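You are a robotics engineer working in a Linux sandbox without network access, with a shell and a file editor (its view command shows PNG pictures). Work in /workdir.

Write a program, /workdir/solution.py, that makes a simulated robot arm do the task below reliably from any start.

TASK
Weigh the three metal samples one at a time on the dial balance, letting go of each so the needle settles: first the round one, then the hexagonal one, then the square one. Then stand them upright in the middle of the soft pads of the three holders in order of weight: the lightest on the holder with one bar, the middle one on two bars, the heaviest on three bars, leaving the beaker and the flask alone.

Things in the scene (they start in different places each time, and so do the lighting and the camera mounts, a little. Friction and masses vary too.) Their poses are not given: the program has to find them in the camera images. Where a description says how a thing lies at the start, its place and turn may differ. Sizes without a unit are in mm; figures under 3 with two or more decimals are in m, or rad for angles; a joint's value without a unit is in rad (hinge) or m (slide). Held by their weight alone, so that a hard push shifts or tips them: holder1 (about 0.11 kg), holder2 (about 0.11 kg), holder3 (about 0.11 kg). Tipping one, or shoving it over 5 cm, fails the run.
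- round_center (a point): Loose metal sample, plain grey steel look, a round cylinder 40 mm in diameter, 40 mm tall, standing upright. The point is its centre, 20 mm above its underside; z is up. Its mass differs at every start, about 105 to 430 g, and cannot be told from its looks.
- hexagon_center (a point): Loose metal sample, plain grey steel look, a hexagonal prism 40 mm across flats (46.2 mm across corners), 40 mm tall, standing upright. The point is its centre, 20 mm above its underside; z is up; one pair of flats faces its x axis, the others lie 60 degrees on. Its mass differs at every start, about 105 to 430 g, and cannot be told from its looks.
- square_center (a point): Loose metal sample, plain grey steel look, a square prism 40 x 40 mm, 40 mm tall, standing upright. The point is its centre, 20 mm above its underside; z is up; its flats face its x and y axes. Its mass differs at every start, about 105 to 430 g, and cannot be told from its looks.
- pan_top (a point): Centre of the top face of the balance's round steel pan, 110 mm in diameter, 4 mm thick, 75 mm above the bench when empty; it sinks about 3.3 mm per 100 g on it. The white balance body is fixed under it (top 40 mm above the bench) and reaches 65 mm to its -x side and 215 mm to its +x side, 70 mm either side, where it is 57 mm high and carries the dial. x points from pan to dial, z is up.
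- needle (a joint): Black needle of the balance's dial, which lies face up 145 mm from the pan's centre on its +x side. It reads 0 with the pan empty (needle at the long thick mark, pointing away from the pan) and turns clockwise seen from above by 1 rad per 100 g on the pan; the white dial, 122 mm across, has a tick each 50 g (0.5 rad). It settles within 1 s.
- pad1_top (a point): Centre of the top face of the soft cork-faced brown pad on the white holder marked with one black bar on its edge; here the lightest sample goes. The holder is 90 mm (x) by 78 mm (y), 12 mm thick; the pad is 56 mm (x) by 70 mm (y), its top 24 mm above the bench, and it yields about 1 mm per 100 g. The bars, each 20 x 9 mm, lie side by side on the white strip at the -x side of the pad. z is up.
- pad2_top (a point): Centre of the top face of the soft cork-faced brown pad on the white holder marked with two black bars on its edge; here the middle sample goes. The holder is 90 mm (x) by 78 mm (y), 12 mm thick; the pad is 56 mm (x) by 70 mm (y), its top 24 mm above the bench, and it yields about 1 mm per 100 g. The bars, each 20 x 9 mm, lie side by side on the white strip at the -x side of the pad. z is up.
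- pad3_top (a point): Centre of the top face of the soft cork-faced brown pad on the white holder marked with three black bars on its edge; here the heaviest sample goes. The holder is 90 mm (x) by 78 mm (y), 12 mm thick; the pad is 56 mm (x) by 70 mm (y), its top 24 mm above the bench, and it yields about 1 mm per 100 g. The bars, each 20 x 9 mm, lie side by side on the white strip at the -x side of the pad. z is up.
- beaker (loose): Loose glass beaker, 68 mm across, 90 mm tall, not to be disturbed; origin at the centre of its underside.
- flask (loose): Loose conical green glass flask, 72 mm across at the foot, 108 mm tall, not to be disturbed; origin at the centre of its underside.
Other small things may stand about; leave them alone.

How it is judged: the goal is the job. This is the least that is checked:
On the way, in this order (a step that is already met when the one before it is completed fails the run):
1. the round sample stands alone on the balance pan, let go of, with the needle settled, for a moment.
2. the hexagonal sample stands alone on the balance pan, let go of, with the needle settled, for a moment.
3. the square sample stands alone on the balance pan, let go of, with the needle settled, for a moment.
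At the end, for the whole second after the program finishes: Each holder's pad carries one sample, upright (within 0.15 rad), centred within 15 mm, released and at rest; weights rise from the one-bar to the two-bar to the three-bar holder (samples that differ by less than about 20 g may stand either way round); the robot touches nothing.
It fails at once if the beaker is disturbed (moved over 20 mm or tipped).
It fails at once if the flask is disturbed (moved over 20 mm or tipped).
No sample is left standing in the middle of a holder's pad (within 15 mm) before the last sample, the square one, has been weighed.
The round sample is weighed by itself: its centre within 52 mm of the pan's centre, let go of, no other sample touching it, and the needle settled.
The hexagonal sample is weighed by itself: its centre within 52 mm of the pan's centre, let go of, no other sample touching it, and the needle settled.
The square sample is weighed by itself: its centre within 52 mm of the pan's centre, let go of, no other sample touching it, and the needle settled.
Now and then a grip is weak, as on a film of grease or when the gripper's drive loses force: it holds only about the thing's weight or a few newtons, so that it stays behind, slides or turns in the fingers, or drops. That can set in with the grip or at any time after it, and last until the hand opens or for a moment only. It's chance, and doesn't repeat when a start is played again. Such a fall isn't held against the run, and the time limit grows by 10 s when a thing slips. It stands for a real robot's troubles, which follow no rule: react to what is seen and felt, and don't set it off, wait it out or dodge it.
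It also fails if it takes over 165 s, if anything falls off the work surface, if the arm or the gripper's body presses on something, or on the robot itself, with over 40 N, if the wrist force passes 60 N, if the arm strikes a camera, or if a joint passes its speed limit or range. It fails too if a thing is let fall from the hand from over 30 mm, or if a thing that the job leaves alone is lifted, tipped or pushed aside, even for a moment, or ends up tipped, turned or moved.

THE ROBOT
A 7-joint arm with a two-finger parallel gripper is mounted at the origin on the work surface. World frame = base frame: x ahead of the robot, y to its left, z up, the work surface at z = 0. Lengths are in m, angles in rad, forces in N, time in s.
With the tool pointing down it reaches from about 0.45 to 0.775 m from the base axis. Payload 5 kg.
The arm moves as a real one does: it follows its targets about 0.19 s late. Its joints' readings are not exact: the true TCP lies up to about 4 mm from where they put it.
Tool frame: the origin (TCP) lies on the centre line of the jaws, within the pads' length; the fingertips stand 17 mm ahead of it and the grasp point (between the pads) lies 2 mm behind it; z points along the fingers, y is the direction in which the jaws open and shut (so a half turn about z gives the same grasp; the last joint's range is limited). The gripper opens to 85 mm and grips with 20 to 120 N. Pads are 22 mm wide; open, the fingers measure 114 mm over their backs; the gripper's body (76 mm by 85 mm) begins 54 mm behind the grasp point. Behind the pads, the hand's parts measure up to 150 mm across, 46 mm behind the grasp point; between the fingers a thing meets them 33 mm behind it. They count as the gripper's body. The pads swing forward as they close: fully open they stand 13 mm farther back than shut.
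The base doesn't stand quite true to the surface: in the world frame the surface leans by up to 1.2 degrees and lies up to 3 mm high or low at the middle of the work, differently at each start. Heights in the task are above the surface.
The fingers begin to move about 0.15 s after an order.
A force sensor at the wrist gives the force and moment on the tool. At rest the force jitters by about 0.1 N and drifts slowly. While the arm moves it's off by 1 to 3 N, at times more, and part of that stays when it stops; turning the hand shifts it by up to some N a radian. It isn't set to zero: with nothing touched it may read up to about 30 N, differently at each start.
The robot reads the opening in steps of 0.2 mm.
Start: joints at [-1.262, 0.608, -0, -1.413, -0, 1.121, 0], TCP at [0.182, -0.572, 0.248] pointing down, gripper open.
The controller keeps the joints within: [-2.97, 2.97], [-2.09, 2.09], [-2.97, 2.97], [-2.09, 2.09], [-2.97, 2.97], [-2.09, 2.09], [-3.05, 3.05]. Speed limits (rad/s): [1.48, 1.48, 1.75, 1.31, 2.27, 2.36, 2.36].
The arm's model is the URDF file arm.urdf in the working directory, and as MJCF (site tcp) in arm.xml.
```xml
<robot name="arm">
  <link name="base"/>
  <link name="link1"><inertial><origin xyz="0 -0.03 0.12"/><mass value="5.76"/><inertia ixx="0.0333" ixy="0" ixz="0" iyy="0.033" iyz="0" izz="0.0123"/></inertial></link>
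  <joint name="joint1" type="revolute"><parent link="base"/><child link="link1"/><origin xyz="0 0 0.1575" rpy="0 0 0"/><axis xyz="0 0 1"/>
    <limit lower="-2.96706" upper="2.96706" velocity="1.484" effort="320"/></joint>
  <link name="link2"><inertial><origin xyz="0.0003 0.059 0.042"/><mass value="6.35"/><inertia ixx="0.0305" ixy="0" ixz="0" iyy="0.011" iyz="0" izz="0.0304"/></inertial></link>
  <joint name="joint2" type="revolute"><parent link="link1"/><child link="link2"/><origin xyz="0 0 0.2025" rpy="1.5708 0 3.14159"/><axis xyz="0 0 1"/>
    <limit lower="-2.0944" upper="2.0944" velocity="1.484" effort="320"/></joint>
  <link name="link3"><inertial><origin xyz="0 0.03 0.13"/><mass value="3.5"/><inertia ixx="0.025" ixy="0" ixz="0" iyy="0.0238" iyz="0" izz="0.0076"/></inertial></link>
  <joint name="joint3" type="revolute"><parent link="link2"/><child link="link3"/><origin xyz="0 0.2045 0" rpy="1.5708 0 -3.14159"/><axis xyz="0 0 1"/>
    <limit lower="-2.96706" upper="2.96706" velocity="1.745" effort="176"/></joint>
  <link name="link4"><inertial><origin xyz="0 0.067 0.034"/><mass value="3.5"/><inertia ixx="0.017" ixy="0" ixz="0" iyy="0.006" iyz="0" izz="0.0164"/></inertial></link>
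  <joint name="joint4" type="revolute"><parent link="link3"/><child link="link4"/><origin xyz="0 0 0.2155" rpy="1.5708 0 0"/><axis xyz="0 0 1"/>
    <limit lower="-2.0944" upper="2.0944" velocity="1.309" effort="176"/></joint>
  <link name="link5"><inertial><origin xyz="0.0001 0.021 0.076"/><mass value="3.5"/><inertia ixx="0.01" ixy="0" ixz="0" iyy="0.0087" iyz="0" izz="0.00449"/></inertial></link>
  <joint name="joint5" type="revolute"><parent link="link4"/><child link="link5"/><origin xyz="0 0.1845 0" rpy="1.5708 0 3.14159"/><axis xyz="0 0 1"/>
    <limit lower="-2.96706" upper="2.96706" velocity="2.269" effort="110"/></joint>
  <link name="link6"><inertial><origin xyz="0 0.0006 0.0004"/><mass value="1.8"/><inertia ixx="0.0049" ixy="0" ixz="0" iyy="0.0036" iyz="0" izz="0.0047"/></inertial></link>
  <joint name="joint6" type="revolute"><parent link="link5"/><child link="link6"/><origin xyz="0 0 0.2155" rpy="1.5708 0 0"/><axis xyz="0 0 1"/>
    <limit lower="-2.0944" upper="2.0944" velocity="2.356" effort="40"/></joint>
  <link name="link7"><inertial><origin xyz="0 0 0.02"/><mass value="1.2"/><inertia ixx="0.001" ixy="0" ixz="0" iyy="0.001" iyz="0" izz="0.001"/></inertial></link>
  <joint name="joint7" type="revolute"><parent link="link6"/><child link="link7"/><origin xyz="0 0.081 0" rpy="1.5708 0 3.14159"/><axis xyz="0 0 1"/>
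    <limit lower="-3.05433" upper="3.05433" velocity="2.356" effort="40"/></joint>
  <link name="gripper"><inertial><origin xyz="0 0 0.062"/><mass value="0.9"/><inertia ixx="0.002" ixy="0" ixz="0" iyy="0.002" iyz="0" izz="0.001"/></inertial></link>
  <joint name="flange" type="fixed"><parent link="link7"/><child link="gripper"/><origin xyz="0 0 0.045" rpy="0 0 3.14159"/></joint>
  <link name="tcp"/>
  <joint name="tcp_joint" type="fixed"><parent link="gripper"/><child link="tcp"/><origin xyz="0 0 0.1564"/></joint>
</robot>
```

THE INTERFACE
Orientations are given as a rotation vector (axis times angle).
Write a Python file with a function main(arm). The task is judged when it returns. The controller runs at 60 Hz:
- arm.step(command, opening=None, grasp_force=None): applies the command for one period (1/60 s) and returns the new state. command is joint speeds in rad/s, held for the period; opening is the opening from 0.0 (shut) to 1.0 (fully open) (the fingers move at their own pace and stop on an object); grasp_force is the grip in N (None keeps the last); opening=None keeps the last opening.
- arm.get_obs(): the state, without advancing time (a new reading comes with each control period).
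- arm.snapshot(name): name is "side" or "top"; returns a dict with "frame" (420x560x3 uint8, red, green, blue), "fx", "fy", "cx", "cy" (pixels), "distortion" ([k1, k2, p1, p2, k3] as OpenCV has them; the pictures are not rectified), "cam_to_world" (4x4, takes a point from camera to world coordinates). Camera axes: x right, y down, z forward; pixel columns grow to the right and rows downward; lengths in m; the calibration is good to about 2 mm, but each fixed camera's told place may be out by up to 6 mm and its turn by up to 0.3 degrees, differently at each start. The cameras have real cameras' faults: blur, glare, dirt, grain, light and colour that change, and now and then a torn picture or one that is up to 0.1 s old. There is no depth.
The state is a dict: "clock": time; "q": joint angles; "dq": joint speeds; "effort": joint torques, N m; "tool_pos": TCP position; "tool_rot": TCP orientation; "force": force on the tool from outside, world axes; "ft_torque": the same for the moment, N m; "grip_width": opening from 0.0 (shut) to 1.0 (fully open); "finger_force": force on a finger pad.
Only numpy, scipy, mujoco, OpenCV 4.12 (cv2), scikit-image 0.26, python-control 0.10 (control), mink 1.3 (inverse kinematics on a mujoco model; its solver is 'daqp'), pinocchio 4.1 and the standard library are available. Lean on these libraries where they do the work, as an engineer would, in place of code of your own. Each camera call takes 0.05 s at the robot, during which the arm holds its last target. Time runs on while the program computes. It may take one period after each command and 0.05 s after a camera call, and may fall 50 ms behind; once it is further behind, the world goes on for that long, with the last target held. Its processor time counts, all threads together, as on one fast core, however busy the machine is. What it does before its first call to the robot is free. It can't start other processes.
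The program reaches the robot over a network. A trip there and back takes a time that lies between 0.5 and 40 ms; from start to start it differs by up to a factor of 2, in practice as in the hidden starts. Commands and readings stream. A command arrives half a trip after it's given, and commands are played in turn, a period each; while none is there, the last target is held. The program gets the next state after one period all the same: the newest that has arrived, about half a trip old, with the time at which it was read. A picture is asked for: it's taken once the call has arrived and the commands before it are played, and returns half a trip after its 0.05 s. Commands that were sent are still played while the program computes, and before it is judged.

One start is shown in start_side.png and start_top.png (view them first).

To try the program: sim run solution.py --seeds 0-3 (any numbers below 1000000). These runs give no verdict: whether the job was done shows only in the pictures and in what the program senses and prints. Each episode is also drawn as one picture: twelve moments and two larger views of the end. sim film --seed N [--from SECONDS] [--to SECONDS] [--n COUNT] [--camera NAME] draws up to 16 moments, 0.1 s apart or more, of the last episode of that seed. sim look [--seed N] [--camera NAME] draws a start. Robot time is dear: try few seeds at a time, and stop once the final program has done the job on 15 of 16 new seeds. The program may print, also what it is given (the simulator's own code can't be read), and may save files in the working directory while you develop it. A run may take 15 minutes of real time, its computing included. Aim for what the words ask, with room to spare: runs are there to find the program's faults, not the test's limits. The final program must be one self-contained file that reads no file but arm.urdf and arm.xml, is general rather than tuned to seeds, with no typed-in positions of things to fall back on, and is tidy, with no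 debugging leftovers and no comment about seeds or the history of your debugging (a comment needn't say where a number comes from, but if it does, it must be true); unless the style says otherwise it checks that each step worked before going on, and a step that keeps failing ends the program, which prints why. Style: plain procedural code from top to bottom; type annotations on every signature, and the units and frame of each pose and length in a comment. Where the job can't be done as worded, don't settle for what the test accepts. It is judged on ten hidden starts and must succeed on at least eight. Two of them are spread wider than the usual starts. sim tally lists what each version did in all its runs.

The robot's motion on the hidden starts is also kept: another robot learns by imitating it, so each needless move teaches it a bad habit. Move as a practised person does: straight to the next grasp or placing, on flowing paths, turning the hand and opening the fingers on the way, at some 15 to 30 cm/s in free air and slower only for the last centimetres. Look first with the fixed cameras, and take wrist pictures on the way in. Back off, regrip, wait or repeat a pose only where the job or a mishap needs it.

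View /workdir/start_side.png

View /workdir/start_top.png

```bash
cd /workdir; ls -la; cat arm.xml; sim --help; sim run --help; sim look --help; sim film --help; nproc; python -V
```

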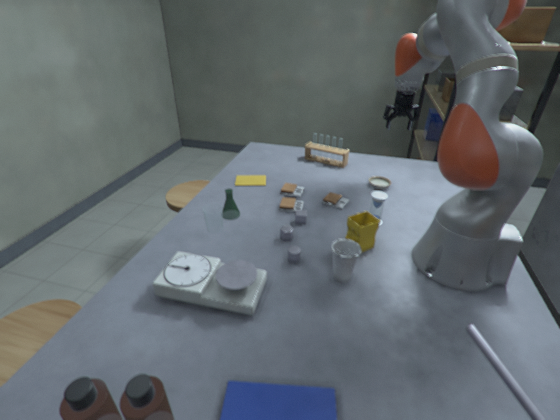

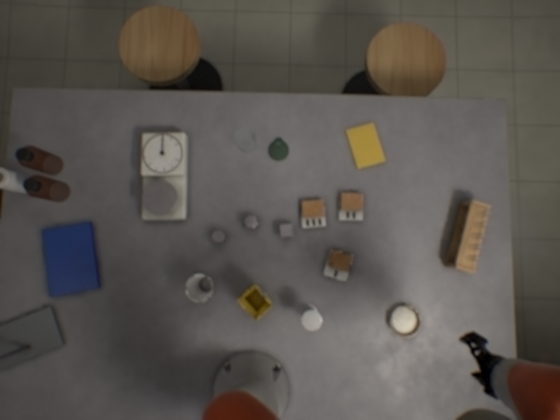

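```text
total 528
drwxr-xr-x  3 agent agent   4096 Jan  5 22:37 .
drwxr-xr-x 23 root  root    4096 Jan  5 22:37 ..
-rw-r--r--  1 agent agent   3293 Jan  1  1970 arm.urdf
-rw-r--r--  1 agent agent   2247 Jan  1  1970 arm.xml
drwxr-xr-x  2 agent agent   4096 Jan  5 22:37 pics
-rw-r--r--  1 agent agent 306680 Jan  1  1970 start_side.png
-rw-r--r--  1 agent agent 209654 Jan  1  1970 start_top.png
<mujoco model="arm">
  <compiler angle="radian" eulerseq="XYZ"/>
  <worldbody>
    <body name="link1" pos="0 0 0.1575" euler="0 0 0">
      <joint name="joint1" axis="0 0 1" range="-2.96706 2.96706" armature="6.59"/>
      <inertial pos="0 -0.03 0.12" mass="5.76" fullinertia="0.0333 0.033 0.0123 0 0 0"/>
      <body name="link2" pos="0 0 0.2025" euler="1.5708 0 3.14159">
        <joint name="joint2" axis="0 0 1" range="-2.0944 2.0944" armature="6.58"/>
        <inertial pos="0.0003 0.059 0.042" mass="6.35" fullinertia="0.0305 0.011 0.0304 0 0 0"/>
        <body name="link3" pos="0 0.2045 0" euler="1.5708 0 -3.14159">
          <joint name="joint3" axis="0 0 1" range="-2.96706 2.96706" armature="3.12"/>
          <inertial pos="0 0.03 0.13" mass="3.5" fullinertia="0.025 0.0238 0.0076 0 0 0"/>
          <body name="link4" pos="0 0 0.2155" euler="1.5708 0 0">
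            <joint name="joint4" axis="0 0 1" range="-2.0944 2.0944" armature="3.12"/>
            <inertial pos="0 0.067 0.034" mass="3.5" fullinertia="0.017 0.006 0.0164 0 0 0"/>
            <body name="link5" pos="0 0.1845 0" euler="1.5708 0 3.14159">
              <joint name="joint5" axis="0 0 1" range="-2.96706 2.96706" armature="1.76"/>
              <inertial pos="0.0001 0.021 0.076" mass="3.5" fullinertia="0.01 0.0087 0.00449 0 0 0"/>
              <body name="link6" pos="0 0 0.2155" euler="1.5708 0 0">
                <joint name="joint6" axis="0 0 1" range="-2.0944 2.0944" armature="0.512"/>
                <inertial pos="0 0.0006 0.0004" mass="1.8" fullinertia="0.0049 0.0036 0.0047 0 0 0"/>
                <body name="link7" pos="0 0.081 0" euler="1.5708 0 3.14159">
                  <joint name="joint7" axis="0 0 1" range="-3.05433 3.05433" armature="0.504"/>
                  <inertial pos="0 0 0.02" mass="1.2" fullinertia="0.001 0.001 0.001 0 0 0"/>
                  <body name="gripper" pos="0 0 0.045" euler="0 0 3.14159">
                    <inertial pos="0 0 0.062" mass="0.9" diaginertia="0.002 0.002 0.001"/>
                    <site name="tcp" pos="0 0 0.1564"/>
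                  </body>
                </body>
              </body>
            </body>
          </body>
        </body>
      </body>
    </body>
  </worldbody>
</mujoco>usage: sim [-h] {run,look,film,tally} ...

positional arguments:
  {run,look,film,tally}

options:
  -h, --help            show this help message and exit
usage: sim run [-h] [--seeds SEEDS] [--film] program

positional arguments:
  program

options:
  -h, --help     show this help message and exit
  --seeds SEEDS
  --film
usage: sim look [-h] [--seed SEED] [--camera CAMERA]

options:
  -h, --help       show this help message and exit
  --seed SEED
  --camera CAMERA
usage: sim film [-h] [--seed SEED] [--from START] [--to STOP] [--n N]
                [--camera CAMERA]

options:
  -h, --help       show this help message and exit
  --seed SEED
  --from START
  --to STOP
  --n N
  --camera CAMERA
4
Python 3.13.15
```

```bash
cd /workdir; time sim look --seed 1; sim look --seed 2 --camera top; ls -la pics; sim tally; python -c "
import cv2,glob
for f in glob.glob('pics/*'): print(f,cv2.imread(f).shape)"
```

```text
picture: /workdir/pics/look_1.png
picture: /workdir/pics/look_2.png
total 556
drwxr-xr-x 2 agent agent   4096 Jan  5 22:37 .
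drwxr-xr-x 3 agent agent   4096 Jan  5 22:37 ..
-rw-r--r-- 1 agent agent 287856 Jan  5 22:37 look_1.png
-rw-r--r-- 1 agent agent 268487 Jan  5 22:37 look_2.png
no runs yet
pics/look_1.png (420, 560, 3)
pics/look_2.png (420, 560, 3)

real	0m2.594s
user	0m0.028s
sys	0m0.004s
```

View /workdir/pics/look_1.png

View /workdir/pics/look_2.png

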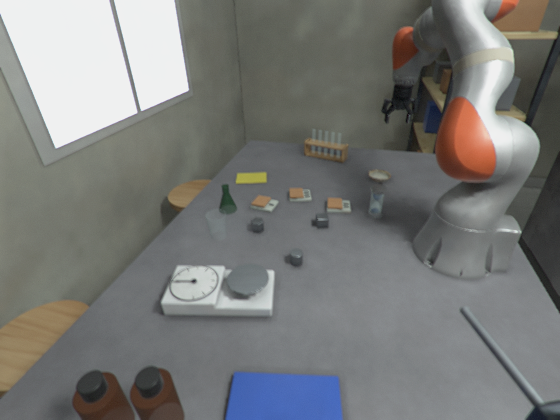

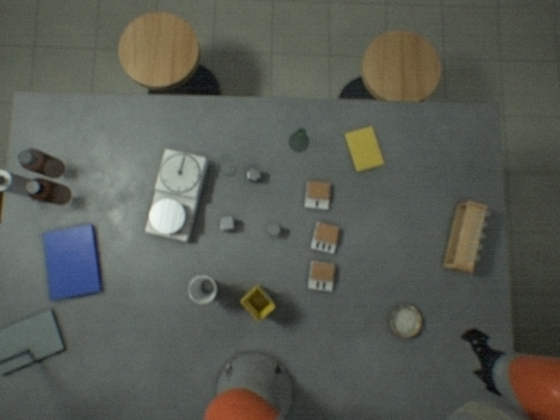

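```bash
cd /workdir; mkdir -p dev/looks dev/data; for s in $(seq 0 11); do sim look --seed $s --camera top >/dev/null; cp pics/look_$s.png dev/looks/top_$s.png; done
python -c "
import cv2,numpy as np
ims=[cv2.resize(cv2.imread(f'dev/looks/top_{s}.png')[90:370,110:420],None,fx=1.6,fy=1.6,interpolation=cv2.INTER_CUBIC) for s in range(12)]
cv2.imwrite('dev/m.png',np.vstack([np.hstack(ims[i:i+4]) for i in (0,4,8)]))"
cat > dev/cap.py <<'E'
import numpy as np, pickle, time, os
def main(arm):
    o=arm.get_obs()
    d={'obs':o,'top':[],'side':[]}
    for i in range(8):
        for c in ('top','side'):
            d[c].append(arm.snapshot(c))
    n=f"dev/data/cap_{int(abs(d['top'][0]['cam_to_world'][0][3])*1e7)}.pkl"
    pickle.dump(d,open(n,'wb'))
    print(n, arm.get_obs())
    for c in ('top','side'): print({k:v for k,v in d[c][0].items() if k!='frame'})
E
time sim run dev/cap.py --seeds 0-2
```

View /workdir/dev/m.png

```text
seed 0: ran (2.58 s)
  peaks (forces smoothed over 0.04 s; joint_speed as a share of its limit): {'wrist_N': 0.04, 'joint_speed': 0.0}
  printed:
    dev/data/cap_4451532.pkl {'clock': 1.2583, 'q': array([-1.26199017e+00,  6.07808418e-01,  2.10098327e-05, -1.41319600e+00,
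           -2.20642909e-06,  1.12062768e+00,  1.10236737e-05]), 'dq': array([-3.89222834e-04,  1.80980835e-03,  2.78025878e-04,  4.16871477e-05,
            1.07845060e-04,  2.41662648e-04,  3.65451096e-04]), 'effort': array([-3.94139687e-02, -5.79927787e+01, -6.65247142e-01,  2.40275414e+01,
           -8.16059860e-01,  4.02477160e-02,  5.32692727e-02]), 'tool_pos': array([ 0.18235765, -0.57159657,  0.24831748]), 'tool_rot': array([-2.53663161e+00,  1.85335034e+00,  4.07485198e-05]), 'force': array([  3.49108999,   6.4331594 , -10.76844158]), 'ft_torque': array([ 0.21612338, -0.01426196,  0.06376712]), 'finger_force': 0.0, 'grip_width': 1.0002810304449647}
    {'fx': 370.055, 'fy': 370.055, 'cx': 279.5, 'cy': 209.5, 'distortion': array([-0.05,  0.06,  0.  ,  0.  ,  0.  ]), 'cam_to_world': array([[-0.00733848, -0.99309827,  0.11705544,  0.44515328],
           [-0.99993153,  0.00835478,  0.00819389, -0.08165775],
           [-0.00911531, -0.1169873 , -0.99309158,  1.20900838],
           [ 0.        ,  0.        ,  0.        ,  1.        ]])}
    {'fx': 320.88875, 'fy': 320.94125, 'cx': 280.62, 'cy': 202.71, 'distortion': array([-3.283e-02,  3.659e-02, -2.300e-04,  3.000e-05, -1.260e-02]), 'cam_to_world': array([[-0.96079579, -0.15585871,  0.22930223,  0.31695735],
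           [-0.27688117,  0.49632656, -0.82279813,  0.87324681],
           [ 0.01443147, -0.85403045, -0.52002281,  0.66860153],
           [ 0.        ,  0.        ,  0.        ,  1.        ]])}
seed 1: ran (2.74 s)
  peaks (forces smoothed over 0.04 s; joint_speed as a share of its limit): {'wrist_N': 0.03, 'joint_speed': 0.0}
  printed:
    dev/data/cap_4475841.pkl {'clock': 1.425, 'q': array([-1.26201769e+00,  6.07804346e-01, -2.78641831e-05, -1.41320857e+00,
            1.94771845e-05,  1.12059443e+00,  5.68217929e-06]), 'dq': array([-0.00075319,  0.0006182 , -0.00033521, -0.0005396 ,  0.0007666 ,
           -0.00026195,  0.00052761]), 'effort': array([ 1.03701751e+00, -5.82575318e+01, -3.86550826e-02,  2.38990325e+01,
           -7.07780599e-01, -5.69066380e-02,  1.86861316e-02]), 'tool_pos': array([ 0.18232252, -0.57161208,  0.2483154 ]), 'tool_rot': array([-2.53658239e+00,  1.85345392e+00,  1.71351096e-05]), 'force': array([ 0.95381941, -6.16114016, -2.73834895]), 'ft_torque': array([ 0.01558527, -0.00185808,  0.01266945]), 'finger_force': 0.0, 'grip_width': 1.0002810304449647}
    {'fx': 370.055, 'fy': 370.055, 'cx': 279.5, 'cy': 209.5, 'distortion': array([-0.05,  0.06,  0.  ,  0.  ,  0.  ]), 'cam_to_world': array([[-2.00815378e-02, -9.93712821e-01,  1.10143370e-01,
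             4.47584162e-01],
           [-9.99796706e-01,  2.01587803e-02, -4.12343679e-04,
            -5.62787344e-02],
           [-1.81060479e-03, -1.10129259e-01, -9.93915624e-01,
             1.22959707e+00],
           [ 0.00000000e+00,  0.00000000e+00,  0.00000000e+00,
             1.00000000e+00]])}
    {'fx': 320.88875, 'fy': 320.94125, 'cx': 280.62, 'cy': 202.71, 'distortion': array([-3.283e-02,  3.659e-02, -2.300e-04,  3.000e-05, -1.260e-02]), 'cam_to_world': array([[-0.96772417, -0.12932909,  0.21629592,  0.32741512],
           [-0.25200142,  0.50438523, -0.8258879 ,  0.89569579],
           [-0.00228514, -0.85373856, -0.52069689,  0.67277174],
           [ 0.        ,  0.        ,  0.        ,  1.        ]])}
seed 2: ran (2.74 s)
  peaks (forces smoothed over 0.04 s; joint_speed as a share of its limit): {'wrist_N': 0.03, 'joint_speed': 0.0}
  printed:
    dev/data/cap_4343232.pkl {'clock': 1.425, 'q': array([-1.26201771e+00,  6.07793396e-01,  1.82030566e-05, -1.41320563e+00,
           -2.18034818e-05,  1.12060265e+00, -4.99071837e-06]), 'dq': array([ 2.86046478e-04, -5.36055601e-05, -7.49696250e-04, -1.86178742e-04,
            5.28108994e-04,  1.25200621e-05,  2.66455833e-04]), 'effort': array([-3.87424145e-01, -5.78605891e+01, -7.61003696e-01,  2.40501560e+01,
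           -6.12468721e-01,  2.20010888e-02,  5.66409574e-02]), 'tool_pos': array([ 0.18233699, -0.57160772,  0.24832303]), 'tool_rot': array([ 2.53665029e+00, -1.85337430e+00, -1.99967233e-05]), 'force': array([-0.35368775, -2.50047828, -9.11180718]), 'ft_torque': array([ 0.04644103, -0.14010014,  0.03005671]), 'finger_force': 0.0, 'grip_width': 1.0002810304449647}
    {'fx': 370.055, 'fy': 370.055, 'cx': 279.5, 'cy': 209.5, 'distortion': array([-0.05,  0.06,  0.  ,  0.  ,  0.  ]), 'cam_to_world': array([[ 0.01446117, -0.99197904,  0.12557253,  0.43432329],
           [-0.99981358, -0.01595235, -0.01087755, -0.05777071],
           [ 0.01279347, -0.12539182, -0.99202481,  1.2319034 ],
           [ 0.        ,  0.        ,  0.        ,  1.        ]])}
    {'fx': 320.88875, 'fy': 320.94125, 'cx': 280.62, 'cy': 202.71, 'distortion': array([-3.283e-02,  3.659e-02, -2.300e-04,  3.000e-05, -1.260e-02]), 'cam_to_world': array([[-0.96001604, -0.14600989,  0.23885206,  0.3101237 ],
           [-0.27991581,  0.51297687, -0.81148128,  0.88921666],
           [-0.00404128, -0.84589352, -0.5333365 ,  0.70331387],
           [ 0.        ,  0.        ,  0.        ,  1.        ]])}
3 run
cp: cannot stat 'pics/look_0.png': No such file or directory
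[ WARN:0@0.006] global loadsave.cpp:275 findDecoder imread_('dev/looks/top_0.png'): can't open/read file: check file path/integrity
Traceback (most recent call last):
  File "<string>", line 3, in <module>
    ims=[cv2.resize(cv2.imread(f'dev/looks/top_{s}.png')[90:370,110:420],None,fx=1.6,fy=1.6,interpolation=cv2.INTER_CUBIC) for s in range(12)]
                    ~~~~~~~~~~~~~~~~~~~~~~~~~~~~~~~~~~~~^^^^^^^^^^^^^^^^
TypeError: 'NoneType' object is not subscriptable

real	0m8.613s
user	0m0.022s
sys	0m0.004s
```

```text
The path /workdir/dev/m.png does not exist. Please provide a valid path.
```

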